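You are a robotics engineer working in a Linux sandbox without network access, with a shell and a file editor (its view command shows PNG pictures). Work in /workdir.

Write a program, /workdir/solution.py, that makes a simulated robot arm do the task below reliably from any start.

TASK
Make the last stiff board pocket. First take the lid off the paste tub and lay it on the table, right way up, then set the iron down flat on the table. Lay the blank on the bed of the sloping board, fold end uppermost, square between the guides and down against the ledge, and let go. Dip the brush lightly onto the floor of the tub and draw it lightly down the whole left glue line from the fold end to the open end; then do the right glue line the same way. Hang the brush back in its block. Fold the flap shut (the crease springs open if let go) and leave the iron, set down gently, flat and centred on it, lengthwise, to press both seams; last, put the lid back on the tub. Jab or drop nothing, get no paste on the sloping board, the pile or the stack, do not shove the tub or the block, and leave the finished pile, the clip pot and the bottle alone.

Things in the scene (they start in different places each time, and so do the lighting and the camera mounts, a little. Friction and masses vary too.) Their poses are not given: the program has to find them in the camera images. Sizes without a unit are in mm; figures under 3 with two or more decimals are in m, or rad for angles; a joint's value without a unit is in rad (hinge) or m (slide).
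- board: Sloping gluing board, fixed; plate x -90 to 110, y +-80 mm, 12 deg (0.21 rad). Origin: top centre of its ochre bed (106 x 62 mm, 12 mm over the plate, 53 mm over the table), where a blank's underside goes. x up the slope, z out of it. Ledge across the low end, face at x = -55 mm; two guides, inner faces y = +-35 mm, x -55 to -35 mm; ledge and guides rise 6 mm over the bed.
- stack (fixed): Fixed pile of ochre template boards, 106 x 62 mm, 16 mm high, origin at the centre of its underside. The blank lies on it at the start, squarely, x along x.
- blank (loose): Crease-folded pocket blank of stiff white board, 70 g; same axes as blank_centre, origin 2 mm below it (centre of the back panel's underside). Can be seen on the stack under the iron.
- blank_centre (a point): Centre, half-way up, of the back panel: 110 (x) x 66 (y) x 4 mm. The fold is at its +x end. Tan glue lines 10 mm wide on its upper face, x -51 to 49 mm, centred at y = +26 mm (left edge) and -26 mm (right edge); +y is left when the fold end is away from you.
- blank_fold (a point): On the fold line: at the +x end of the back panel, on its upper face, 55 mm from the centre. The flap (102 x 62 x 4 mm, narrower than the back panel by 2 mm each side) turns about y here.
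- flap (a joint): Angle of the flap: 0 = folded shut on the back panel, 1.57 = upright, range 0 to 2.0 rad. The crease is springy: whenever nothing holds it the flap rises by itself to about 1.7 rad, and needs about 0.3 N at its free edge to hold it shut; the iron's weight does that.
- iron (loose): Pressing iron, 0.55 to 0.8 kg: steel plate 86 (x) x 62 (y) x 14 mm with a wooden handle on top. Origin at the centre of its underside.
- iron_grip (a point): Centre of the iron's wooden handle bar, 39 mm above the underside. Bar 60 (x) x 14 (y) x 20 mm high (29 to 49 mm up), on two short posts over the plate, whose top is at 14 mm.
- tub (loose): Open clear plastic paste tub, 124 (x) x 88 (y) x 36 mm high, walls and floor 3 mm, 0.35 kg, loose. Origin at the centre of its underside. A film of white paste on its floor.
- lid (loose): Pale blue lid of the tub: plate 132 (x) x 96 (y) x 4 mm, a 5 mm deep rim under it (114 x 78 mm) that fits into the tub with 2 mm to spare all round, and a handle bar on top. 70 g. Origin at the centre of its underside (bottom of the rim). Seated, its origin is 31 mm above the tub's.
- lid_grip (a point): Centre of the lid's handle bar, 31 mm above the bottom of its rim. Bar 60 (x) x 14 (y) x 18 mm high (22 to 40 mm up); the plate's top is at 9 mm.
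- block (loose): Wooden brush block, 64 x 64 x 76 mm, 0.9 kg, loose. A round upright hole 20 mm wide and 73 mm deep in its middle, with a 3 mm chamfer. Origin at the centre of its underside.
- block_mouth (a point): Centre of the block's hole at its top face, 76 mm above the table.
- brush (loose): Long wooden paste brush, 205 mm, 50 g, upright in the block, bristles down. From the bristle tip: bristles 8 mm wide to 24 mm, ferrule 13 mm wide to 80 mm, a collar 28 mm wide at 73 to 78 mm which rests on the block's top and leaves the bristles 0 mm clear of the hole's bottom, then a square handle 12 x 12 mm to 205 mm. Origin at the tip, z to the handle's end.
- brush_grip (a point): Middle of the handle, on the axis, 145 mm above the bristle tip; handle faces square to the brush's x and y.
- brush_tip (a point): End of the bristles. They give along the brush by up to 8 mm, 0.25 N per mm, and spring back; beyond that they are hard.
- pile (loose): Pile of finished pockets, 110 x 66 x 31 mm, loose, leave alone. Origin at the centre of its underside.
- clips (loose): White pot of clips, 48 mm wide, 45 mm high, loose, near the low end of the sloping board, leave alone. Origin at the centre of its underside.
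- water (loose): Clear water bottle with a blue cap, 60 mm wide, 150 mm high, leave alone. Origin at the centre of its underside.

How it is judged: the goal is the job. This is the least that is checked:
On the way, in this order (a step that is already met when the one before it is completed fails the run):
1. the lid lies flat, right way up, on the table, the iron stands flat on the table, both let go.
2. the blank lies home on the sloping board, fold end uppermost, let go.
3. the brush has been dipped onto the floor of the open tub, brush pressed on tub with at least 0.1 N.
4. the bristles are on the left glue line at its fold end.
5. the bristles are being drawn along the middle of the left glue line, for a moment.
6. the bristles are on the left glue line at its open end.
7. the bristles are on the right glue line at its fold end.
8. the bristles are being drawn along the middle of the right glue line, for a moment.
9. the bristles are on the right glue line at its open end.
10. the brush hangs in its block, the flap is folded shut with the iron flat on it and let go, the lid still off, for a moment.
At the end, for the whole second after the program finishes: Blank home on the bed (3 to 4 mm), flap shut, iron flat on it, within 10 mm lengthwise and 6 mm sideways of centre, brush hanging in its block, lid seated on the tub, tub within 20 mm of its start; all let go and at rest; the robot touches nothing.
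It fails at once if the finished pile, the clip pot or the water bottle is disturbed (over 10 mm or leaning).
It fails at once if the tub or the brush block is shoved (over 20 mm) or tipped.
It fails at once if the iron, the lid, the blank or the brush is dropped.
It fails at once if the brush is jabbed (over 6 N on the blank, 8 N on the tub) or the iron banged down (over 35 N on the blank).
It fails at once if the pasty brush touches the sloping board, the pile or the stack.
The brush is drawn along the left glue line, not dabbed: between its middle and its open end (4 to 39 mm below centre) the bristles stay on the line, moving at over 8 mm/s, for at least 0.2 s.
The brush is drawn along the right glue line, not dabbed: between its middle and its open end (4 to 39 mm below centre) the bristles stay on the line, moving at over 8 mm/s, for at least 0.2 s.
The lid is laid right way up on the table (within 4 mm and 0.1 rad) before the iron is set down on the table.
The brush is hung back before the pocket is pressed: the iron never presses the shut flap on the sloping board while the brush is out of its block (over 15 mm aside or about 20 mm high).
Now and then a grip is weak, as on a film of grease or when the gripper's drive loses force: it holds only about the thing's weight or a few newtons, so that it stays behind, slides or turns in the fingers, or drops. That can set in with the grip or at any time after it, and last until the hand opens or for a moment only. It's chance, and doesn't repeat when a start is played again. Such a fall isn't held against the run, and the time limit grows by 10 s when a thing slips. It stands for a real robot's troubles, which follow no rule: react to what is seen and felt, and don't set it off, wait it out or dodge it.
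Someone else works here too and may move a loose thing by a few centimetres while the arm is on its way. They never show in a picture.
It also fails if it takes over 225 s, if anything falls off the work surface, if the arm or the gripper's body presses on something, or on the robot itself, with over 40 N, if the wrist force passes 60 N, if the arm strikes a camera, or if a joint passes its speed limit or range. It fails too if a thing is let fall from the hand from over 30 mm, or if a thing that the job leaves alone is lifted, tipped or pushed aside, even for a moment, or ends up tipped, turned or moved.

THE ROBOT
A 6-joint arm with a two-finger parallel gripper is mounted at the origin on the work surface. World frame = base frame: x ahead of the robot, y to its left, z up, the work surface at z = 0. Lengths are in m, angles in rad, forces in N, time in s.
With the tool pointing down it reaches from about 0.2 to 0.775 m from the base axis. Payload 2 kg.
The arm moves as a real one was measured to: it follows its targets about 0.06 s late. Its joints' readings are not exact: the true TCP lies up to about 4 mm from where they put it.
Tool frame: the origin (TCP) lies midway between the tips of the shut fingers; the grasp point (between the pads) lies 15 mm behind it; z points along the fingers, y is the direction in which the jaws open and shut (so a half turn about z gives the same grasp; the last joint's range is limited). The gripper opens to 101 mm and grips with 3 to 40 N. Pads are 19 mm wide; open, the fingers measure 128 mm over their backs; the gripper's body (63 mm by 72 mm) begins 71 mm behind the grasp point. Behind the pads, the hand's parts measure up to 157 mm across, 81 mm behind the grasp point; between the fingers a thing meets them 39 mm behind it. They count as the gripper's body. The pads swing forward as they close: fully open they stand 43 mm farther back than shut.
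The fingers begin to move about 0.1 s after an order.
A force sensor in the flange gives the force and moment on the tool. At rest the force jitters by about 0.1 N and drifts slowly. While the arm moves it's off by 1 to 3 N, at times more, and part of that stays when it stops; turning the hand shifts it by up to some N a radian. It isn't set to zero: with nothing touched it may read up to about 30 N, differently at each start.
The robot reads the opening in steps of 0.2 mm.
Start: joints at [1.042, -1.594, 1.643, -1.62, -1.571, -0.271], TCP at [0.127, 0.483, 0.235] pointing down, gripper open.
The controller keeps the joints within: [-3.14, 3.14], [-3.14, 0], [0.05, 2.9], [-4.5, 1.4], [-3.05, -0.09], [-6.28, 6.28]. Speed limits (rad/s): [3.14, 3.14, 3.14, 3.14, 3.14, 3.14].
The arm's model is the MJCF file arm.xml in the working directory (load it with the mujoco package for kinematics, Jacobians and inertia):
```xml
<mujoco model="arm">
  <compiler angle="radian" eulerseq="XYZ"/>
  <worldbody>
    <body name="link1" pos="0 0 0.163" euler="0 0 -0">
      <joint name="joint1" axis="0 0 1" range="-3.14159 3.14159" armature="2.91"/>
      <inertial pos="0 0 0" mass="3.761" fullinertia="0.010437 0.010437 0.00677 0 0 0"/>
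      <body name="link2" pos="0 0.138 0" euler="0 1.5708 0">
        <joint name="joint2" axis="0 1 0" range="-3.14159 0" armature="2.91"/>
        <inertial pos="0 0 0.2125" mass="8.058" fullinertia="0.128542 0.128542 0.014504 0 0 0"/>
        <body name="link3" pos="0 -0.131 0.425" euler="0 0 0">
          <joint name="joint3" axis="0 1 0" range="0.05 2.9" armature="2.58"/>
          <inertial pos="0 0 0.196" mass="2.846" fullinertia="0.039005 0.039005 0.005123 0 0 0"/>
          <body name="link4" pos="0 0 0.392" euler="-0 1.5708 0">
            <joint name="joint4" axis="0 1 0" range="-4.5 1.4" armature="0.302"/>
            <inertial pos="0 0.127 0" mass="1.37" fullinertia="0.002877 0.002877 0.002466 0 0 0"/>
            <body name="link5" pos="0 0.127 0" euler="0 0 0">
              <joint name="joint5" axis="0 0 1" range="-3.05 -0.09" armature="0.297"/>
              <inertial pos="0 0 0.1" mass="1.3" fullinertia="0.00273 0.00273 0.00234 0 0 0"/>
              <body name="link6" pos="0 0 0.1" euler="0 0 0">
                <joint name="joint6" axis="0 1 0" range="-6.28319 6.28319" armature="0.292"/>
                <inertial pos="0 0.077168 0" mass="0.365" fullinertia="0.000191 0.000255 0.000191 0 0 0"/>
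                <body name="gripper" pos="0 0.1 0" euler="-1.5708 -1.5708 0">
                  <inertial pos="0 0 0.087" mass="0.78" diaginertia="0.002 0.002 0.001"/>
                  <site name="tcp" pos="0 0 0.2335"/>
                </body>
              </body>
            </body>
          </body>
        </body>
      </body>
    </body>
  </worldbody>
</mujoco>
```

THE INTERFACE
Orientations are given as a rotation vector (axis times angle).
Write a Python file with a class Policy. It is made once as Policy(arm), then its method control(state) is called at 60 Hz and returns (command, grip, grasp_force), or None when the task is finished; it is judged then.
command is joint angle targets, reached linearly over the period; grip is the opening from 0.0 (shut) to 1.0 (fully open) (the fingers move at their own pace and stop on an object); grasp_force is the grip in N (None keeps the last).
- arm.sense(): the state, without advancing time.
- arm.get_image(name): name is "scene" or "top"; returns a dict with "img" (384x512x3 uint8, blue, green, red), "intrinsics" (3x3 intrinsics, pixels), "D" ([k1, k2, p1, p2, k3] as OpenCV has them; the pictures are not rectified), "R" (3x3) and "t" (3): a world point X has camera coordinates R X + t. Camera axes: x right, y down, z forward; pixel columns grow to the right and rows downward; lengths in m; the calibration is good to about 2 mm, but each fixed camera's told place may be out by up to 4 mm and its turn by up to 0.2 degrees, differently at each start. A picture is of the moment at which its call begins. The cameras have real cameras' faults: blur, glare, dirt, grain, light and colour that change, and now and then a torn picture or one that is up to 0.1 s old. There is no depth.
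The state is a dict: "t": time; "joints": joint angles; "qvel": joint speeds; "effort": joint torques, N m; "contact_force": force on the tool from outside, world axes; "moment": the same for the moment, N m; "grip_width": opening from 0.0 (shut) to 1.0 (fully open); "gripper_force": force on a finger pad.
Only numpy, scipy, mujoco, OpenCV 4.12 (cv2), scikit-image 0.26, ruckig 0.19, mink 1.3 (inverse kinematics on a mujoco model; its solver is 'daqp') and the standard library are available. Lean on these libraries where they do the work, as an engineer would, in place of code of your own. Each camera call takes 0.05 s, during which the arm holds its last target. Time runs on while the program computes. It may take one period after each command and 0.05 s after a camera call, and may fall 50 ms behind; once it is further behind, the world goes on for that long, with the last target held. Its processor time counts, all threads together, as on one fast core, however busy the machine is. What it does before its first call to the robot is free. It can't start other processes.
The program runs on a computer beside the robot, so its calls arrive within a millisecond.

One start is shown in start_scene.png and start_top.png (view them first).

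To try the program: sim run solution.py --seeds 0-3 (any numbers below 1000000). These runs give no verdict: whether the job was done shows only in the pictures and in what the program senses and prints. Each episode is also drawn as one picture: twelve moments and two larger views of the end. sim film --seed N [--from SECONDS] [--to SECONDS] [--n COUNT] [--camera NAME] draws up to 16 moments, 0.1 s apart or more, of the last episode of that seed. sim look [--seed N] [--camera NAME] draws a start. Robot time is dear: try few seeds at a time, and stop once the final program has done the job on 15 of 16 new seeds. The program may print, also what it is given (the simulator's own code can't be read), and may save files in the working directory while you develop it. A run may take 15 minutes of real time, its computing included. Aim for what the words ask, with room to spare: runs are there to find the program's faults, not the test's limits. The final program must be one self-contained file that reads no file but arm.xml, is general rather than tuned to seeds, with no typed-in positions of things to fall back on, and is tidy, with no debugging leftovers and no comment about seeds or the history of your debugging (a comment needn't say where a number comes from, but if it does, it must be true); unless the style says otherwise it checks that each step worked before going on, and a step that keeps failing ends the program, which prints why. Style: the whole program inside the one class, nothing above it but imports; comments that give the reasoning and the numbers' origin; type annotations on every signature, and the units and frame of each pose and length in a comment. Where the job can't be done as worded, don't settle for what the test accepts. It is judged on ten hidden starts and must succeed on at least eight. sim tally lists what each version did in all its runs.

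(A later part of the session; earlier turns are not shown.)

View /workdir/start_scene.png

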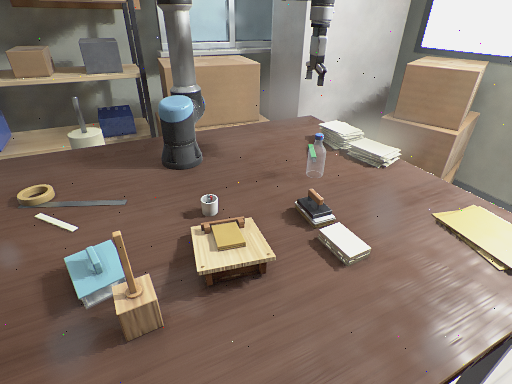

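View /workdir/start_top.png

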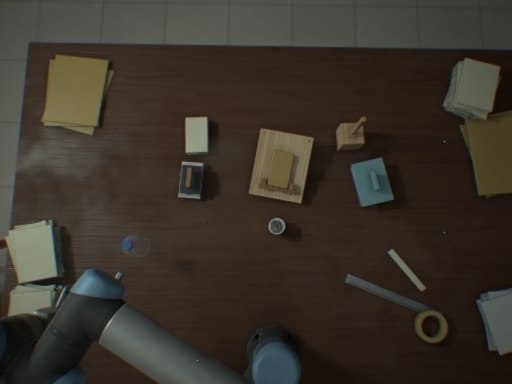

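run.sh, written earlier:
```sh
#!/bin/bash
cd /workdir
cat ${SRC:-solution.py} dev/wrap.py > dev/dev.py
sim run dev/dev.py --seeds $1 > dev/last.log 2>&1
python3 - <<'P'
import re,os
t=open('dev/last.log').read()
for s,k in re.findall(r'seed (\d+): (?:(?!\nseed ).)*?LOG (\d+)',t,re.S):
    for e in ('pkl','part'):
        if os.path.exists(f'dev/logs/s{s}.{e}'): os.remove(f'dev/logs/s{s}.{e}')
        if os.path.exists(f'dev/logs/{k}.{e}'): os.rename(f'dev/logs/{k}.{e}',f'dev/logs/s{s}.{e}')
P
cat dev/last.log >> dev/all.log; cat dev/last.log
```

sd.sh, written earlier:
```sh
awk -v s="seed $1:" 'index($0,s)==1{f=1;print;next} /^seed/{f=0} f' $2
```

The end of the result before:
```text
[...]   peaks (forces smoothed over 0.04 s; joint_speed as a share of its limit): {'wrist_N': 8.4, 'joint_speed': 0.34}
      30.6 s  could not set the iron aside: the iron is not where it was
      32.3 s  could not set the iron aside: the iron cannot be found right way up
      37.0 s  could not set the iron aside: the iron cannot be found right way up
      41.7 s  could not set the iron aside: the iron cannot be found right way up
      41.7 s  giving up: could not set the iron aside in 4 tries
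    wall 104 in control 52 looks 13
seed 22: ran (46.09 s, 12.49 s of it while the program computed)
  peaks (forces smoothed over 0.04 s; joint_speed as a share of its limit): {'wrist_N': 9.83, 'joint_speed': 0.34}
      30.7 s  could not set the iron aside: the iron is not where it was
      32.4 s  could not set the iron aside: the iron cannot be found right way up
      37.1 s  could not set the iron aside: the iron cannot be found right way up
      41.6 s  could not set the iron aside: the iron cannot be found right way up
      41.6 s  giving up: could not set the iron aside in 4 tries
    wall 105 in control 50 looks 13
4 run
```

```bash
cd /workdir/dev; bash sd.sh 21 r4.txt | sed -n 5,20p;  bash sd.sh 22 r4.txt | sed -n 5,20p; bash sd.sh 18 r4.txt | sed -n '12,26p;52,72p';  python3 ov.py 21 28:iron 30.6:iron 15:iron; cp b.png c1.png;  python3 ov.py 22 28:iron 30.6:iron 15:iron; cp b.png c2.png; python3 ov.py 18 36.6:iron:x 41:stack:x; python3 -c "
import cv2,numpy as np
cv2.imwrite('b.png',np.vstack([cv2.imread(f) for f in ('c1.png','c2.png','b.png')]))"
```

View /workdir/dev/b.png

```text
      13.2 s  done: find the things
      15.5 s      . search1 lid [0.3 0.2 0. ] [ 0.  0. -0.] 0.64
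      17.9 s      . shift lid [-0.  -0.3  0. ] [0. 0. 0.]
      25.0 s      . lower lid -0.4 load 0.70 slips 0
      26.2 s      . verify lid [ 0.4 -1.5  0. ] [0. 0. 0.] 0.74 flap 1.80
      26.2 s  done: lay the lid aside
      28.7 s      . search1 iron [-0.2 -0.2  0. ] [0.  0.  0.2] 0.31
      30.6 s      . search2 iron [-0.2  0.   0. ] [0. 0. 1.] 0.34
      30.6 s  could not set the iron aside: the iron is not where it was
      32.3 s      . search2 iron [54.5 -9.1 -0. ] [ 0.   0.  -5.8] 0.32
      32.3 s      . search2 iron [-24.9 -53.8   6.1] [ -3.1  -0.  -14.9] 0.35
      32.3 s  could not set the iron aside: the iron cannot be found right way up
      37.0 s      . search2 iron [-20.6   0.6   0. ] [  0.    0.  -12.8] 0.31
      37.0 s      . search2 iron [-24.5 -53.9   6.1] [ -3.1  -0.  -14.9] 0.35
      37.0 s  could not set the iron aside: the iron cannot be found right way up
      41.7 s      . search2 iron [54.3 -8.4 -0. ] [ 0.   0.  -4.7] 0.32
      13.2 s  done: find the things
      15.4 s      . search1 lid [0.2 0.4 0. ] [ 0.   0.  -0.3] 0.72
      17.9 s      . shift lid [0.  0.2 0. ] [0. 0. 0.]
      25.0 s      . lower lid -0.4 load 0.72 slips 0
      26.2 s      . verify lid [ 0.4 -1.   0. ] [0.  0.  0.6] 0.81 flap 1.80
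      26.2 s  done: lay the lid aside
      28.8 s      . search1 iron [-0.9  3.   0. ] [ 0.   0.  -0.2] 0.46
      30.7 s      . search2 iron [0.6 3.6 0. ] [ 0.   0.  -1.8] 0.41
      30.7 s  could not set the iron aside: the iron is not where it was
      32.4 s      . search2 iron [-21.7  17.5   0. ] [ 0.   0.  -1.4] 0.36
      32.4 s      . search2 iron [ 35.7 -87.5   0. ] [-0.   0.  42.4] 0.35
      32.4 s  could not set the iron aside: the iron cannot be found right way up
      37.1 s      . search2 iron [-20.9  19.2   0. ] [0.  0.  1.5] 0.35
      37.1 s      . search2 iron [  4.6 -51.5   0.7] [  0.    0.  -29.5] 0.41
      37.1 s  could not set the iron aside: the iron cannot be found right way up
      41.6 s      . search2 iron [-21.2  18.9   0. ] [0.  0.  1.9] 0.35
      30.3 s      . shift iron [ 0.  -0.6  0. ] [0. 0. 0.]
      33.6 s  INJECT ['drop', 'iron', 1, 1.9] at [0.509 0.274 0.109]
      34.0 s  could not set the iron aside: the grip on the iron has weakened
      34.0 s  could not set the iron aside: the iron slipped out of the fingers
      36.6 s      . search2 iron [ 30.7 -33.4  -0. ] [ 0.   0.  11.7] 0.38
      36.6 s      . search2 iron [ 18.4 -51.9  -3.5] [ 0.   0.  -0.2] 0.48
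      36.6 s  done: set the iron aside
      40.0 s      . search2 panel [-0.7  2.   0. ] [0.  0.  0.3] 0.74
      40.0 s      . locate_blank blank [-0.9 -0.2  0. ] [ 0.   0.  -1.3] 0.69 flap 1.86
      42.9 s      . search1 blank [-2.   1.2  0. ] [0.  0.  0.7] 0.75
      54.0 s      . lower blank 0.5 load 0.57 slips 1
      56.4 s      . ledge [-2.6 -0.   0.4] [-0. -0. -0.]
      57.5 s      . search1 panel [-0.4 -0.2  0. ] [0.  0.  0.6] 0.61
      57.5 s      . locate_blank blank [-2.2  0.7  0. ] [-0.   0.   1.4] 0.78 flap 1.71
      57.5 s  done: lay the blank on the bed
     117.9 s      . brush_hangs brush [-0.2  2.2  0. ] [ 0.  0. -0.] 0.62 flap 1.71
     117.9 s  done: paste both lines
     120.7 s      . search1 iron [-0.1  0.3  0. ] [ 0.   0.  -0.6] 0.66
     123.1 s      . shift iron [-0.   0.1  0. ] [0. 0. 0.]
     133.3 s      . lower iron 0.3 load 6.94 slips 0
     134.5 s      . verify iron [0.1 1.  0. ] [ 0.   0.  -0.4] 0.69 flap 1.71
     134.5 s  done: fold and press
     136.7 s      . search1 lid [0.8 0.8 0. ] [0.  0.  0.6] 0.77
     139.2 s      . shift lid [0.  0.1 0. ] [ 0.  0. -0.]
     142.7 s  INJECT ['drop', 'lid', 2, 2.2] at [ 0.402 -0.2    0.061]
     143.2 s  could not put the lid back: the lid slipped out of the fingers
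     145.8 s      . search2 lid [  78.6 -103.     0. ] [ 0.   0.  30.9] 0.35
     145.8 s      . search2 lid [-1.6  7.4  0. ] [0.  0.  4.6] 0.34
     151.6 s      . search1 lid [ 1.8  0.3 -0. ] [ 0.   0.  -0.5] 0.75
     153.8 s      . shift lid [ 0.  -1.3 -0. ] [ 0.  0. -0.]
     158.5 s      . search1 tub [-0.6  1.8  0. ] [0.  0.  0.3] 0.80
     158.5 s  could not put the lid back: the lid has slipped in the fingers
     163.9 s      . lower lid 0.8 load 0.62 slips 1
     165.1 s      . verify lid [1.1 0.8 0. ] [0.  0.  0.7] 0.77 flap 1.71
     165.7 s      . search1 lid [1.  0.9 0. ] [0.  0.  0.7] 0.78
     168.0 s      . shift lid [0.  0.1 0. ] [ 0.  0. -0.]
```

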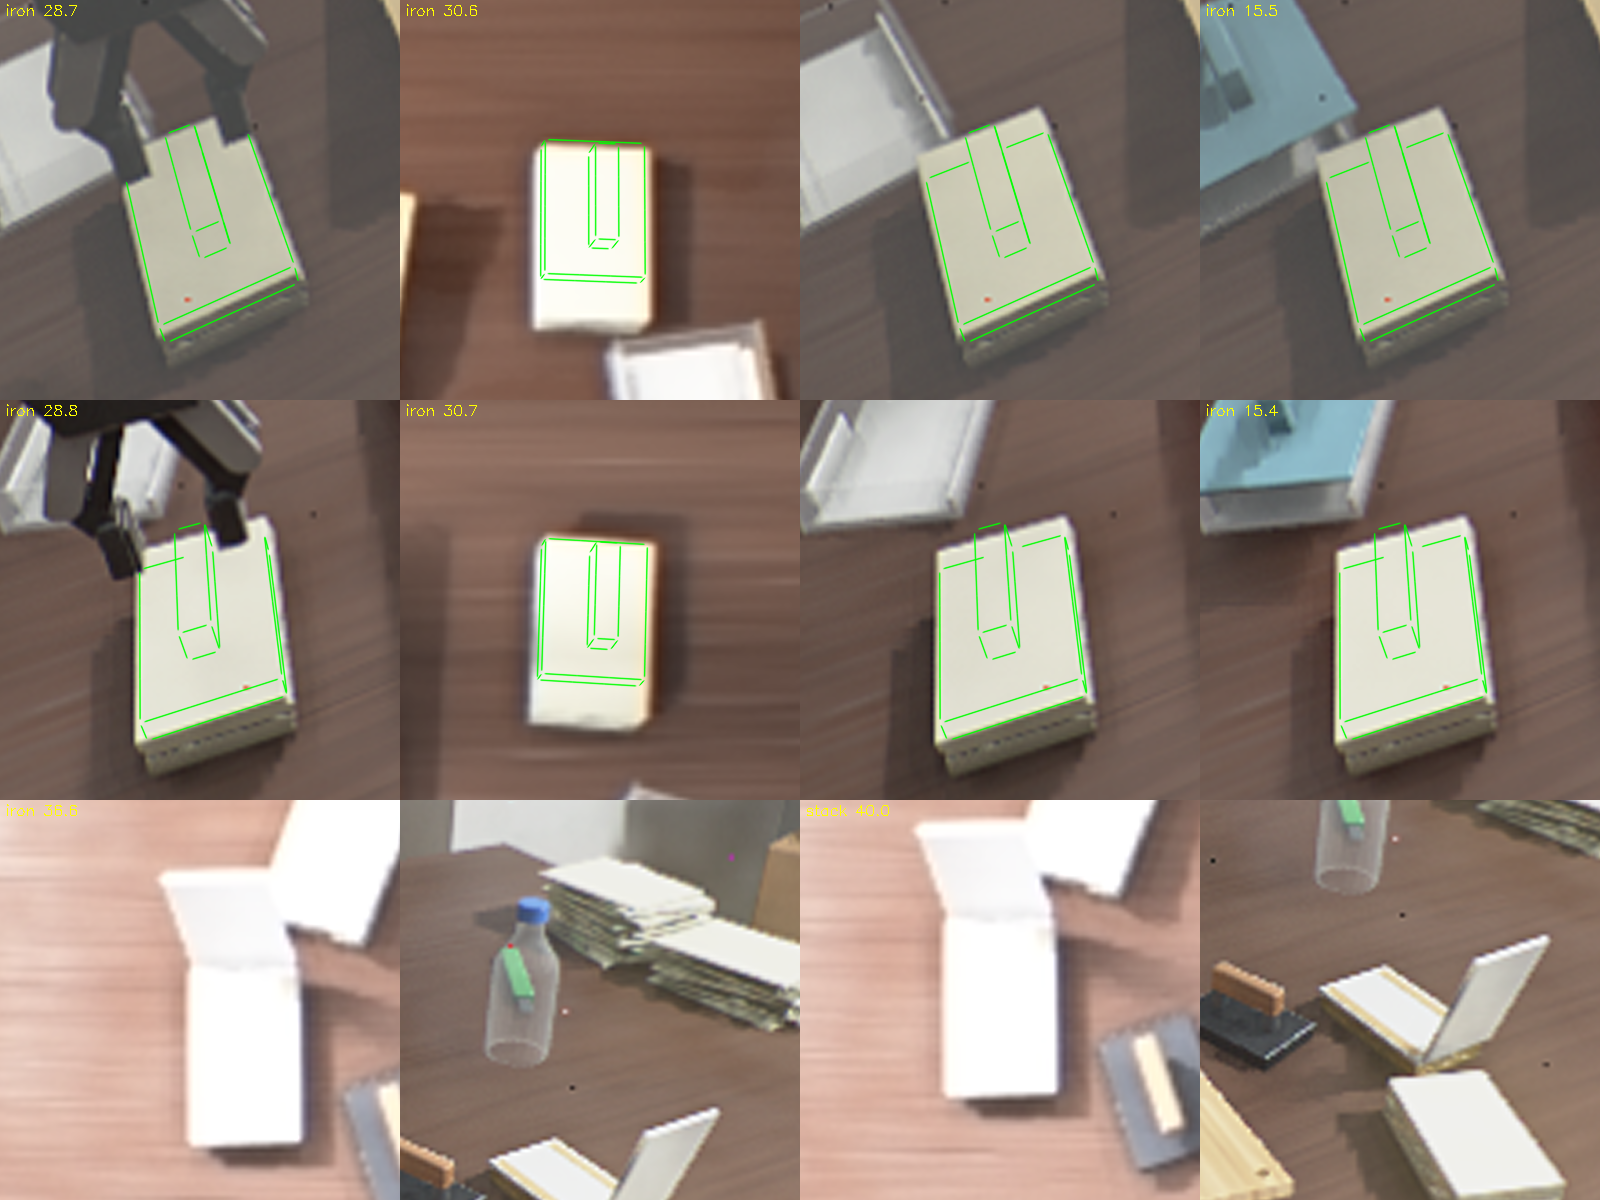

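```bash
cd /workdir && cat -n solution.py | sed -n 1,480p
```

```bash
cd /workdir && cat -n solution.py | sed -n '481,$p'
```

```bash
cd /workdir/dev && cat t4.py t6.py; ls; cat run.sh wrap.py
```

```text
     1	from collections.abc import Generator, Sequence
     2	from functools import partial
     3	from itertools import product
     4	from operator import itemgetter
     5	from typing import Any
     6	
     7	import cv2
     8	import mink
     9	import mujoco
    10	import numpy as np
    11	from ruckig import InputParameter, Ruckig, Trajectory
    12	from scipy.optimize import least_squares, minimize
    13	from scipy.spatial.transform import Rotation
    14	
    15	
    16	class Policy:
    17	    """Pastes, folds and presses one board pocket.
    18	
    19	    The cameras find the things by their edges, but cameras and arm disagree by up to 10 mm while the blank and
    20	    the lid have 2 mm to spare. So the fingers first feel out the fixed board, the cameras are registered to that,
    21	    and every grasp and every setting down ends by touch.
    22	
    23	    Lengths are in m, angles in rad, forces in N and times in s unless a comment says otherwise. A pose is a 4 x 4
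    24	    matrix, in the world frame unless a comment says otherwise; each thing's own frame is the task's. The hand
    25	    frame is the tool frame turned over about x, so that its z points up the hand as a thing's z does.
    26	    The job is written as generators, which yield once per control period.
    27	    """
    28	
    29	    Array = np.ndarray
    30	    Box = tuple[np.ndarray, np.ndarray]  # pose of the centre, half sizes (m)
    31	    View = dict[str, Any]  # a developed picture with its calibration
    32	    Match = tuple[np.ndarray, float]  # a pose and how well the pictures bear it out
    33	    Steps = Generator[None, None, Any]
    34	
    35	    class Setback(Exception):
    36	        """A step did not work; the text says what was seen or felt."""
    37	
    38	    DT = 1 / 60
    39	    TRIES = 4
    40	    STROKE = 0.1008  # jaw gap at grip 1.0
    41	    FLIP = np.diag([1.0, -1.0, -1.0, 1.0])  # tool frame in the hand frame, and the reverse
    42	    SLOPE = np.radians(12)
    43	
    44	    # The task's sizes as boxes in each thing's own frame: x from, x to, half width, z from, z to (mm).
    45	    # The flap's frame is at the fold. The plate's thickness and the clips' height are judged from the pictures.
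    46	    BOXES = {
    47	        "board": [(-90, 110, 80, -22, -12), (-53, 53, 31, -12, 0)],
    48	        "stack": [(-53, 53, 31, 0, 16)],
    49	        "panel": [(-55, 55, 33, 0, 4)],
    50	        "flap": [(-102, 0, 31, 0, 4)],
    51	        "iron": [(-43, 43, 31, 0, 14), (-30, 30, 7, 29, 49)],
    52	        "tub": [(-62, 62, 44, 0, 36)],
    53	        "lid": [(-66, 66, 48, 5, 9), (-30, 30, 7, 22, 40)],
    54	        "block": [(-32, 32, 32, 0, 76)],
    55	        "brush": [(-6, 6, 6, 0, 205), (-12, 12, 12, 73, 78)],
    56	        "pile": [(-55, 55, 33, 0, 31)],
    57	        "clips": [(-24, 24, 24, 0, 55)],
    58	        "water": [(-30, 30, 30, 0, 150)],
    59	    }
    60	    # Width between the pads, then x and z of the fingertips in the thing's frame (m), grip force (N).
    61	    # The pads are centred on the bars. The blank is held by its edges near its centre of mass, which the raised
    62	    # flap brings forward. The brush's end stays 9 mm short of the palm.
    63	    GRIPS = {
    64	        "lid": (0.014, 0.0, 0.016, 30.0),
    65	        "iron": (0.014, 0.0, 0.022, 40.0),
    66	        "blank": (0.066, 0.018, -0.007, 25.0),
    67	        "brush": (0.012, 0.0, 0.160, 30.0),
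    68	    }
    69	    SLACK = 0.009  # room between each open finger and the thing
    70	    # Room kept under a carried thing: as far as it can slide down the pads without falling out.
    71	    CLEARANCE = {None: 0.02, "lid": 0.03, "iron": 0.03, "blank": 0.02, "brush": 0.05}
    72	
    73	    AREA = np.array([[0.15, -0.55], [0.82, 0.55]])  # world x, y corners of the searched table: about the arm's reach
    74	    CELL = 0.003  # search grid, about a pixel of the top camera
    75	    PLANE = 0.04  # world height at which pictures are laid flat, about that of most edges
    76	    BINS = 24  # edge directions in a half turn
    77	    SEEN = 0.42  # least contrast of a thing that is there; true fits were found to score 0.55 to 0.85
    78	
    79	    def __init__(self, arm: Any) -> None:
    80	        cv2.setNumThreads(1)
    81	        self.arm = arm
    82	        self.model = mujoco.MjModel.from_xml_path("arm.xml")
    83	        self.data = mujoco.MjData(self.model)
    84	        self.ik = mink.Configuration(self.model)
    85	        self.reach = mink.FrameTask("tcp", "site", position_cost=1.0, orientation_cost=0.3)
    86	        self.limits = [mink.ConfigurationLimit(self.model)]
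    87	
    88	        self.state: dict[str, Any] = {}
    89	        self.hand = self.actual = np.eye(4)  # commanded and measured hand pose
    90	        self.z_error = 0.0  # how much too high the joints put the hand
    91	        self.width = self.opening = self.STROKE  # measured and commanded jaw gap
    92	        self.squeeze = 10.0
    93	        self.torque = np.zeros(6)  # joint torques that gravity and the motors leave unbalanced (N m)
    94	        self.force = np.zeros(3)  # on the hand from outside, world axes
    95	        self.drive = np.zeros((6, 2))  # each joint's damping (N m s) and inertia error (kg m^2)
    96	        self.free_motion: list[np.ndarray] | None = []  # samples for finding self.drive, None once it is known
    97	
    98	        self.camera_fix = {"top": np.eye(4), "scene": np.eye(4)}  # true camera frame from the told one
    99	        self.eyes: dict[str, np.ndarray] = {}  # cameras' world positions
   100	        self.clutter = np.zeros((0, 0))  # how busy the table looks in each cell of AREA
   101	        self.things: dict[str, np.ndarray] = {}  # believed poses
   102	        self.tints: dict[str, np.ndarray] = {}  # colours of the carried things when first seen
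   103	        self.flap = 1.8  # the raised flap's angle; measured once it can be seen
   104	        self.spots: dict[str, np.ndarray] = {}  # poses on the table where the lid and the iron are laid
   105	        self.source = np.eye(4)  # pose from which the last thing was picked
   106	        self.hung = np.eye(4)  # pose of the hanging brush in the block's frame, as felt
   107	        self.held: str | None = None
   108	        self.in_hand = np.eye(4)  # pose of the held thing in the hand frame
   109	        self.load = 0.0  # its weight
   110	        self.pad = 0.0  # its steady pad force, 0 until it has been lifted
   111	        self.slips = 0  # how often the pad force has jumped since it was gripped
   112	        self.lost = True  # whether a setback may have left the thing in question anywhere
   113	        self.mending = False  # whether a setback is being put right
   114	        self.jostled = False  # whether the blank may have been knocked out of square
   115	        self.lines = [0.026, -0.026]  # y of the glue lines still to paste, board frame: left, then right
   116	        self.steps = self.job()
   117	
   118	    def control(self, state: dict[str, Any]) -> tuple[Array, float, float] | None:
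   119	        """Advance the job by one period: joint targets (rad), opening (0 to 1), grip force (N)."""
   120	        self.feel(state)
   121	        try:
   122	            next(self.steps)
   123	        except StopIteration:
   124	            return None
   125	        return self.ik.q, self.opening / self.STROKE, self.squeeze
   126	
   127	    def say(self, text: str) -> None:
   128	        print(f"{self.state['t']:6.1f} s  {text}")
   129	
   130	    # ------------------------------------------------------------------ geometry
   131	
   132	    @staticmethod
   133	    def pose(x: float = 0, y: float = 0, z: float = 0, yaw: float = 0, pitch: float = 0, roll: float = 0) -> Array:
   134	        """A shift (m) followed by turns about z, y and x (rad)."""
   135	        T = np.eye(4)
   136	        T[:3, :3] = Rotation.from_euler("ZYX", [yaw, pitch, roll]).as_matrix()
   137	        T[:3, 3] = x, y, z
   138	        return T
   139	
   140	    @staticmethod
   141	    def apply(T: Array, points: Array) -> Array:
   142	        """Points (m) given in the frame T, in T's parent frame."""
   143	        return points @ T[:3, :3].T + T[:3, 3]
   144	
   145	    @staticmethod
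   146	    def yaw(T: Array) -> float:
   147	        """Heading of the pose's x axis (rad)."""
   148	        return float(np.arctan2(T[1, 0], T[0, 0]))
   149	
   150	    @staticmethod
   151	    def offset(frame: Array, T: Array) -> Array:
   152	        """Position of the pose T in the given frame (m)."""
   153	        return (np.linalg.inv(frame) @ T)[:3, 3]
   154	
   155	    def gap(self, A: Array, B: Array) -> float:
   156	        """How far two poses are apart (m), a turn counting as at 40 mm from the origin."""
   157	        turn = Rotation.from_matrix(A[:3, :3].T @ B[:3, :3]).magnitude()
   158	        return float(np.linalg.norm(self.offset(A, B)) + 0.04 * turn)
   159	
   160	    def boxes(self, name: str, at: Array) -> list[Box]:
   161	        """The boxes of a thing whose pose is `at`, in the same frame as `at`."""
   162	        if name == "blank":
   163	            return self.boxes("panel", at) + self.boxes("flap", at @ self.pose(0.055, 0, 0.004, pitch=self.flap))
   164	        if name == "loaded iron":  # the blank's white ends under it make the dark iron much easier to find
   165	            return self.boxes("iron", at) + self.boxes("panel", at @ self.pose(z=-0.008))
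   166	        return [(at @ self.pose((x0 + x1) / 2e3, 0, (z0 + z1) / 2e3), np.array([x1 - x0, 2 * y, z1 - z0]) / 2e3)
   167	                for x0, x1, y, z0, z1 in self.BOXES[name]]
   168	
   169	    def lattice(self, box: Box, count: int) -> Array:
   170	        """count^3 points (m) filling a box, in the frame its pose is given in."""
   171	        return self.apply(box[0], np.array(list(product(np.linspace(-1, 1, count), repeat=3))) * box[1])
   172	
   173	    @staticmethod
   174	    def swing(width: float) -> float:
   175	        """How far behind the TCP the fingertips stand (m) at a jaw gap (m).
   176	
   177	        A 55 mm link with a 3.2 mm offset matches table touches at six openings within 0.3 mm.
   178	        """
   179	        return float(0.0549 - np.sqrt(0.055 ** 2 - (width / 2 + 0.0032) ** 2))
   180	
   181	    def hand_boxes(self, width: float) -> list[Box]:
   182	        """Fingers, links, body and wrist at a jaw gap (m), hand frame; the task's sizes, rounded up."""
   183	        tip = self.swing(width)
   184	        parts = [((0, side * (width / 2 + 0.007), tip + 0.018), (0.011, 0.008, 0.018)) for side in (-1, 1)]
   185	        parts += [((0, 0, 0.065 + tip / 2), (0.016, width / 2 + 0.03, 0.035 - tip / 2)),
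   186	                  ((0, 0, 0.14), (0.034, 0.04, 0.055)), ((0, 0, 0.27), (0.05, 0.05, 0.08))]
   187	        return [(self.pose(*centre), np.array(half)) for centre, half in parts]
   188	
   189	    def arm_boxes(self) -> list[Box]:
   190	        """World boxes round the arm as it stands, to tell what it hides from the cameras."""
   191	        # Centre and half sizes (m) in each link's frame: lengths from arm.xml, girths judged from the pictures.
   192	        links = [((0, 0, -0.04), (0.075, 0.075, 0.13)), ((0, 0, 0.21), (0.06, 0.07, 0.28)),
   193	                 ((0, 0, 0.196), (0.05, 0.06, 0.25)), ((0, 0.08, 0), (0.055, 0.11, 0.06)),
   194	                 ((0, 0, 0.05), (0.055, 0.06, 0.11)), ((0, 0.02, 0), (0.05, 0.08, 0.05))]
   195	        out = [(self.actual @ T, half) for T, half in self.hand_boxes(self.width)]
   196	        for body, (centre, half) in enumerate(links, 1):
   197	            T = np.eye(4)
   198	            T[:3, :3], T[:3, 3] = self.data.xmat[body].reshape(3, 3), self.data.xpos[body]
   199	            out.append((T @ self.pose(*centre), np.array(half)))
   200	        return out
   201	
   202	    @staticmethod
   203	    def hidden(eye: Array, points: Array, boxes: list[Box]) -> Array:
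   204	        """Which points have a box between them and the eye (all world, m)."""
   205	        out = np.zeros(len(points), bool)
   206	        for T, half in boxes:
   207	            start, ray = (points - T[:3, 3]) @ T[:3, :3], (eye - points) @ T[:3, :3] + 1e-12
   208	            core = half - 0.0002  # so that a box does not hide its own near edges
   209	            a, b = (-core - start) / ray, (core - start) / ray
   210	            leave = np.maximum(a, b).min(1)
   211	            out |= (np.minimum(a, b).max(1) < leave) & (leave > 0)
   212	        return out
   213	
   214	    # ------------------------------------------------------------------ seeing
   215	
   216	    def develop(self, camera: str, shots: list[dict[str, Any]]) -> View:
   217	        """Merge shots of a still scene into one undistorted, evenly lit picture."""
   218	        img = np.median([s["img"] for s in shots], axis=0).astype(np.float32)  # outvotes a torn or stale shot
   219	        ring = np.ones((3, 3), np.uint8)
   220	        ring[1, 1] = 0
   221	        img = np.clip(img, cv2.erode(img, ring), cv2.dilate(img, ring))  # removes stuck pixels
   222	        K, D = np.array(shots[0]["intrinsics"]), np.array(shots[0]["D"], float)
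   223	        maps = cv2.initUndistortRectifyMap(K, D, None, K, img.shape[1::-1], cv2.CV_32FC1)
   224	        img = cv2.remap(img, *maps, cv2.INTER_CUBIC, borderMode=cv2.BORDER_REPLICATE)
   225	        img /= cv2.blur(img.mean(2), (61, 61))[..., None] + 15  # the 15 grey levels keep dark grain from swelling
   226	        told = np.eye(4)  # world frame in the camera frame
   227	        told[:3, :3], told[:3, 3] = shots[0]["R"], shots[0]["t"]
   228	        return {"camera": camera, "K": K, "told": told, "arm": self.arm_boxes(), "maps": {},
   229	                "explained": np.zeros(img.shape[:2], np.uint8),  # pixels whose edges belong to known things
   230	                "fine": cv2.GaussianBlur(img, (0, 0), 0.6), "coarse": cv2.GaussianBlur(img, (0, 0), 1.3)}
   231	
   232	    def eye(self, view: View) -> Array:
   233	        """The camera's world position (m)."""
   234	        return np.linalg.inv(self.camera_fix[view["camera"]] @ view["told"])[:3, 3]
   235	
   236	    def project(self, view: View, points: Array) -> Array:
   237	        """Pixels of world points (m)."""
   238	        p = self.apply(self.camera_fix[view["camera"]] @ view["told"], points) @ view["K"].T
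   239	        return p[..., :2] / p[..., 2:]
   240	
   241	    def flatten(self, view: View, area: Array, z: float, layer: str = "fine") -> tuple[Array, Array]:
   242	        """The picture laid on the world plane at height z (m) over an area, and each cell's world point."""
   243	        X, Y = np.meshgrid(*(np.arange(*area[:, i], self.CELL) for i in (0, 1)))
   244	        plane = np.stack([X, Y, np.full_like(X, z)], -1)
   245	        pixels = self.project(view, plane).astype(np.float32)
< truncated lines 246-274 >
...alf[axis]  # corners are blurred
   275	                    lines.append(self.apply(B, np.roll([(-end, a, b), (end, a, b)], axis, 1) * half))
   276	        pieces = []
   277	        for line in lines:
   278	            for a, b in zip(line[:-1], line[1:]):
   279	                marks = np.linspace(a, b, 1 + max(1, round(np.linalg.norm(b - a) / length)))
   280	                pieces += zip(marks[:-1], marks[1:])
   281	        pieces = np.array(pieces)
   282	        probes = self.apply(T, np.array([[0.8, 0.2], [0.2, 0.8]]) @ pieces).reshape(-1, 3)
   283	        return pieces[~self.hidden(eye, probes, own + others).reshape(-1, 2).any(1)]
   284	
   285	    def contrast(self, view: View, pieces: Array, layer: str, signed: bool) -> tuple[Array, Array]:
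   286	        """Colour step (0 to 1) across each piece of edge (world, m) and the piece's length (pixels).
   287	
   288	        If `signed`, a step only counts when it is brighter on the piece's left.
   289	        """
   290	        ends = self.project(view, pieces)
   291	        along = ends[:, 1] - ends[:, 0]
   292	        length = np.linalg.norm(along, axis=1) + 1e-6
   293	        across = (along[:, ::-1] * [1, -1] / length[:, None])[:, None] * (0.6 if layer == "fine" else 1.2)
   294	        on = ends[:, :1] + np.array([[0.125], [0.375], [0.625], [0.875]]) * along[:, None]
   295	        pixels = np.concatenate([on + across, on - across], 1).astype(np.float32)
   296	        colour = cv2.remap(view[layer], pixels, None, cv2.INTER_CUBIC, borderMode=cv2.BORDER_REPLICATE)
   297	        step = (colour[:, :4] - colour[:, 4:]).mean(1)
   298	        step = np.linalg.norm(np.maximum(step, 0) if signed else step, axis=1)
   299	        return step / (step + 0.12), length  # saturating, so that one strong edge does not outvote the rest
   300	
   301	    def screens(self, name: str) -> list[Box]:
   302	        """World boxes of the other things that can hide this one; the clear and the round ones are left out."""
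   303	        return [box for other, at in self.things.items() if other not in (name, "tub", "water", "clips")
   304	                for box in self.boxes(other, at)]
   305	
   306	    def fit(self, views: list[View], name: str, T: Array, free: Sequence[int] = (0, 1, 3),
   307	            pivot: Array | None = None) -> Match:
   308	        """Move the pose T until the thing's edges lie on the pictures' edges.
   309	
   310	        `free` picks from x, y, z, yaw, pitch and roll of the frame `pivot`, by default the thing's own.
   311	        """
   312	        others = self.screens(name)
   313	        seen = [(v, self.edges(v, name, T, others + v["arm"], 0.02)) for v in views]
   314	        seen = [(v, pieces) for v, pieces in seen if len(pieces) > 3]
   315	        if not seen:
   316	            return T, 0.0
   317	        if pivot is None:
   318	            pivot = self.pose(*T[:3, 3], self.yaw(T)) if name == "board" else T
   319	        rest = np.linalg.inv(pivot) @ T
   320	        lever = np.linalg.norm(self.apply(rest, seen[0][1]), axis=-1).mean()
   321	        unit = 0.001 * np.array([1, 1, 1, 1 / lever, 1 / lever, 1 / lever])  # each moves the edges about 1 mm
   322	
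   323	        def moved(x: np.ndarray) -> np.ndarray:
   324	            step = np.zeros(6)
   325	            step[list(free)] = x
   326	            return pivot @ self.pose(*step * unit) @ rest
   327	
   328	        def cost(x: np.ndarray, layer: str) -> float:
   329	            at = moved(x)
   330	            step, length = np.hstack([self.contrast(v, self.apply(at, E), layer, name == "tub") for v, E in seen])
   331	            return -float(np.average(step, weights=length))
   332	
   333	        x = np.zeros(len(free))
   334	        for layer, size in (("coarse", 3.0), ("fine", 1.0)) if free else ():
   335	            options = {"initial_simplex": x + np.vstack([0 * x, size * np.eye(len(x))]), "xatol": size / 8, "fatol": 1}
   336	            x = minimize(cost, x, (layer,), "Nelder-Mead", options=options).x
   337	        return moved(x), -cost(x, "fine")
   338	
   339	    def edge_maps(self, view: View, area: Array) -> list[Array]:
   340	        """For each direction, how much each cell of the area looks like 30 mm of edge on PLANE."""
   341	        key = area.tobytes() + self.camera_fix[view["camera"]].tobytes()
   342	        if key not in view["maps"]:
   343	            img, plane = self.flatten(view, area, self.PLANE)
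   344	            gx, gy = cv2.Sobel(img, -1, 1, 0, scale=0.25), cv2.Sobel(img, -1, 0, 1, scale=0.25)
   345	            behind_arm = self.hidden(self.eye(view), plane.reshape(-1, 3), view["arm"]).reshape(img.shape[:2])
   346	            ignored = behind_arm | (self.flatten(view, area, self.PLANE, "explained")[0] > 127)
   347	            gx[ignored] = gy[ignored] = 0
   348	            view["maps"][key], s = [], np.linspace(-4.5, 4.5, 10)
   349	            for a in np.arange(self.BINS) * np.pi / self.BINS:
   350	                line = np.zeros((11, 11), np.float32)
   351	                np.add.at(line, tuple(np.rint(5 + np.outer([np.sin(a), np.cos(a)], s)).astype(int)), 0.1)
   352	                g = cv2.filter2D(cv2.addWeighted(gx, -np.sin(a), gy, np.cos(a), 0), -1, line)
   353	                m = np.sqrt(cv2.transform(g * g, np.ones((1, 3), np.float32)))
   354	                m /= m + 0.25
   355	                # Widened to forgive the grid; less the local mean, so that mere texture does not score.
   356	                view["maps"][key].append((cv2.dilate(m, np.ones((2, 2), np.uint8)) + m - cv2.blur(m, (9, 9))) / 2)
   357	        return view["maps"][key]
   358	
   359	    def sweep(self, views: list[View], name: str, rest: Array, area: Array, turns: int) -> list[Match]:
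   360	        """Try a thing all over an area in `turns` headings 7.5 degrees apart; best matches first.
   361	
   362	        `rest` is its pose if it stood at the world origin in the middle heading. A level edge at another height
   363	        appears on PLANE zoomed about the point under the camera, so one warp scores it for every position.
   364	        """
   365	        yaws, middle, scores = (np.arange(turns) - turns // 2) * np.pi / self.BINS, area.mean(0), 0
   366	        for view in views:
   367	            maps, eye = self.edge_maps(view, area), self.eye(view)
   368	            layers = np.zeros((turns, *maps[0].shape), np.float32)
   369	            for layer, yaw in zip(layers, yaws):
   370	                T = self.pose(*middle, 0, yaw) @ rest
   371	                P = self.apply(T, self.edges(view, name, T, [], 0.04))
   372	                P = P[np.abs(P[:, 1, 2] - P[:, 0, 2]) < 0.4 * np.linalg.norm(P[:, 1] - P[:, 0], axis=1)]
   373	                zooms = (eye[2] - self.PLANE) / (eye[2] - P[..., 2:])
   374	                for ends, zoom in zip(eye[:2] + zooms * (P[..., :2] - eye[:2]), zooms.mean((1, 2))):
   375	                    dx, dy = ends[1] - ends[0]
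   376	                    edge_map = maps[round(np.arctan2(dy, dx) / np.pi * self.BINS) % self.BINS]
   377	                    warp = np.c_[zoom * np.eye(2), (ends.mean(0) - area[0] + zoom * (area[0] - middle)) / self.CELL]
   378	                    layer += cv2.warpAffine(edge_map, warp, layer.shape[::-1], flags=cv2.WARP_INVERSE_MAP)
   379	                layer /= len(P) * len(views)
   380	            scores = scores + layers
   381	        best = scores.max(0)
   382	        peaks = np.argwhere(best == cv2.dilate(best, np.ones((9, 9), np.uint8)))
   383	        peaks = peaks[np.argsort(-best[tuple(peaks.T)])[:40]]
   384	        return [(self.pose(*area[0] + self.CELL * np.array([c, r]), 0, yaws[scores[:, r, c].argmax()]) @ rest,
   385	                 float(best[r, c])) for r, c in peaks]
   386	
   387	    def candidates(self, views: list[View], name: str, T: Array, radius: float, turns: int) -> list[Match]:
   388	        """Matches within `radius` (m) of the pose T, at its height and tilt; best first."""
   389	        area = T[:2, 3] + np.array([[-1], [1]]) * (radius + 0.13)  # with room for the thing's own size
   390	        found = self.sweep(views, name, self.pose(*-T[:2, 3]) @ T, area, turns)
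   391	        return [m for m in found if np.linalg.norm(m[0][:2, 3] - T[:2, 3]) < radius]
   392	
   393	    def search(self, views: list[View], name: str, T: Array, radius: float = 0.07, turns: int = 9) -> Match:
   394	        """Look for a thing that may have been slid away from the pose T by up to `radius` (m)."""
   395	        stayed = self.fit(views, name, T)
   396	        fits = [self.fit(views, name, P) for P, _ in self.candidates(views, name, T, radius, turns)[:2]]
   397	        return max([stayed] + [m for m in fits if m[1] > stayed[1] + 0.03], key=itemgetter(1))
   398	
   399	    def register(self, views: list[View], sightings: dict[str, list[Array]], felt: Array | None) -> None:
   400	        """Correct both cameras' mounts so that they agree with each other and with the felt pose of the board.
   401	
   402	        `sightings` holds, for each thing, the pixel at which each camera saw the middle of its edges.
   403	        """
   404	        spread = np.array([0.0025] * 3 + [0.002] * 3)  # of a mount (m, rad): the task says up to 4 mm and 0.2 deg
   405	        guesses = np.array([self.middle(name, self.things[name]) for name in sightings])
   406	
   407	        def residual(x: np.ndarray) -> np.ndarray:
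   408	            for view, fix in zip(views, x[:12].reshape(2, 6)):
   409	                self.camera_fix[view["camera"]] = self.pose(*fix * spread)
   410	            out = [x[:12]]
   411	            for name, guess, shift in zip(sightings, guesses, x[12:].reshape(-1, 2)):
   412	                point = guess + np.r_[shift, 0] * 0.001
   413	                noise = 0.1 if name == "board" else 0.3  # pixels; the board's long edges fix it best
   414	                out += [(self.project(view, point) - pixel) / noise for view, pixel in zip(views, sightings[name])]
   415	                if name == "board" and felt is not None:
   416	                    out.append((point - felt[:3, 3])[:2] / 0.0002)
   417	            return np.concatenate(out)
   418	
   419	        residual(least_squares(residual, np.zeros(12 + 2 * len(sightings)), loss="soft_l1").x)
   420	        self.eyes = {view["camera"]: self.eye(view) for view in views}
   421	
   422	    def middle(self, name: str, T: Array) -> Array:
   423	        """World point (m) over the origin of a thing at T, at the height of its main edges."""
   424	        return np.r_[T[:2, 3], {"board": 0.046, "lid": 0.04, "iron": 0.045, "block": 0.06, "pile": 0.025}[name]]
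   425	
   426	    def sight(self, views: list[View], name: str) -> list[Array]:
   427	        """The pixel at which each camera by itself puts the middle of a thing."""
   428	        return [self.project(v, self.middle(name, self.search([v], name, self.things[name], 0.015, 1)[0])) for v in views]
   429	
   430	    def survey(self, views: list[View]) -> None:
   431	        """Find everything as it stands at the start, the plainest things first."""
   432	        self.things = {}
   433	        # Resting heights (m) from the task; the number of headings depends on each thing's symmetry.
   434	        for name, rest, turns in (("board", self.pose(z=0.053, pitch=-self.SLOPE), 48), ("lid", self.pose(z=0.031), 24),
   435	                                  ("block", self.pose(), 12), ("iron", self.pose(z=0.024), 24),
   436	                                  ("pile", self.pose(), 24), ("clips", self.pose(), 1)):
   437	            found = self.sweep(views, "loaded iron" if name == "iron" else name, rest, self.AREA, turns)
   438	            found = [T for T, _ in found if self.vacant(T[:3, 3])]
   439	            if not found:
   440	                raise self.Setback(f"the {name} is nowhere to be seen")
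   441	            self.things[name] = self.fit(views, name, found[0])[0]
   442	            if name == "board":  # bring the cameras together before looking for smaller things
   443	                self.register(views, {name: self.sight(views, name)}, None)
   444	                self.things[name] = self.fit(views, name, self.things[name])[0]
   445	        # The clear bottle has hardly any edges; its cap is a small blue spot in both pictures at 144 mm.
   446	        score, busy = 1.0, []
   447	        for view in views:
   448	            img, plane = self.flatten(view, self.AREA, 0.144)
   449	            blue = (img[..., 0] - img[..., 1]) / (img.sum(2) + 0.3)
   450	            spot = np.maximum(cv2.GaussianBlur(blue, (0, 0), 3) - cv2.GaussianBlur(blue, (0, 0), 9), 0)
   451	            score = score * (spot + 0.05 * spot.max())
   452	            busy.append(np.linalg.norm(np.gradient(self.flatten(view, self.AREA, 0, "coarse")[0], axis=(0, 1)), axis=(0, 3)))
   453	        self.things["water"] = self.pose(*plane.reshape(-1, 3)[np.argmax(score * self.vacant(plane)), :2])
   454	        # Whatever else lies flat on the table shows as edges at the same place in both pictures.
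   455	        busy = np.minimum(*busy)
   456	        self.clutter = cv2.blur(np.maximum(busy - 3 * np.median(busy), 0), (50, 44))  # a lid's size and a margin
   457	
   458	    def vacant(self, points: Array) -> Array:
   459	        """Which world points (m) are too far from every known thing's centre to lie on that thing."""
   460	        return np.all([np.linalg.norm(points[..., :2] - T[:2, 3], axis=-1) > (0.11 if name == "board" else 0.07)
   461	                       for name, T in self.things.items()], axis=0)
   462	
   463	    def locate_blank(self, views: list[View], T: Array) -> Match:
   464	        """Find the blank near the pose T, either way round, and measure how far its flap has risen."""
   465	        self.things.pop("blank", None)
   466	        T = self.search(views, "panel", T, 0.04)[0]
   467	        trials = []
   468	        for turn, self.flap in product((0, np.pi), np.arange(1.5, 2.01, 0.03)):
   469	            trials.append((self.fit(views, "blank", T @ self.pose(yaw=turn), ())[1], turn, self.flap))
   470	        _, turn, self.flap = max(trials)
   471	        return self.fit(views, "blank", T @ self.pose(yaw=turn))
   472	
   473	    def tint(self, views: list[View], name: str, T: Array) -> Array:
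   474	        """Log colour, in each view, of the top of each box of a thing at the world pose T."""
   475	        tops = [self.lattice((B @ self.pose(z=half[2]), half * [0.7, 0.7, 0]), 4) for B, half in self.boxes(name, T)]
   476	        pixels = [self.project(view, np.array(tops)).astype(np.float32) for view in views]
   477	        colours = [cv2.remap(view["fine"], uv, None, cv2.INTER_LINEAR) for view, uv in zip(views, pixels)]
   478	        return np.log(np.median(colours, axis=2) + 0.1)
   479	
   480	    def locate_fallen(self, views: list[View], name: str) -> Array:
```

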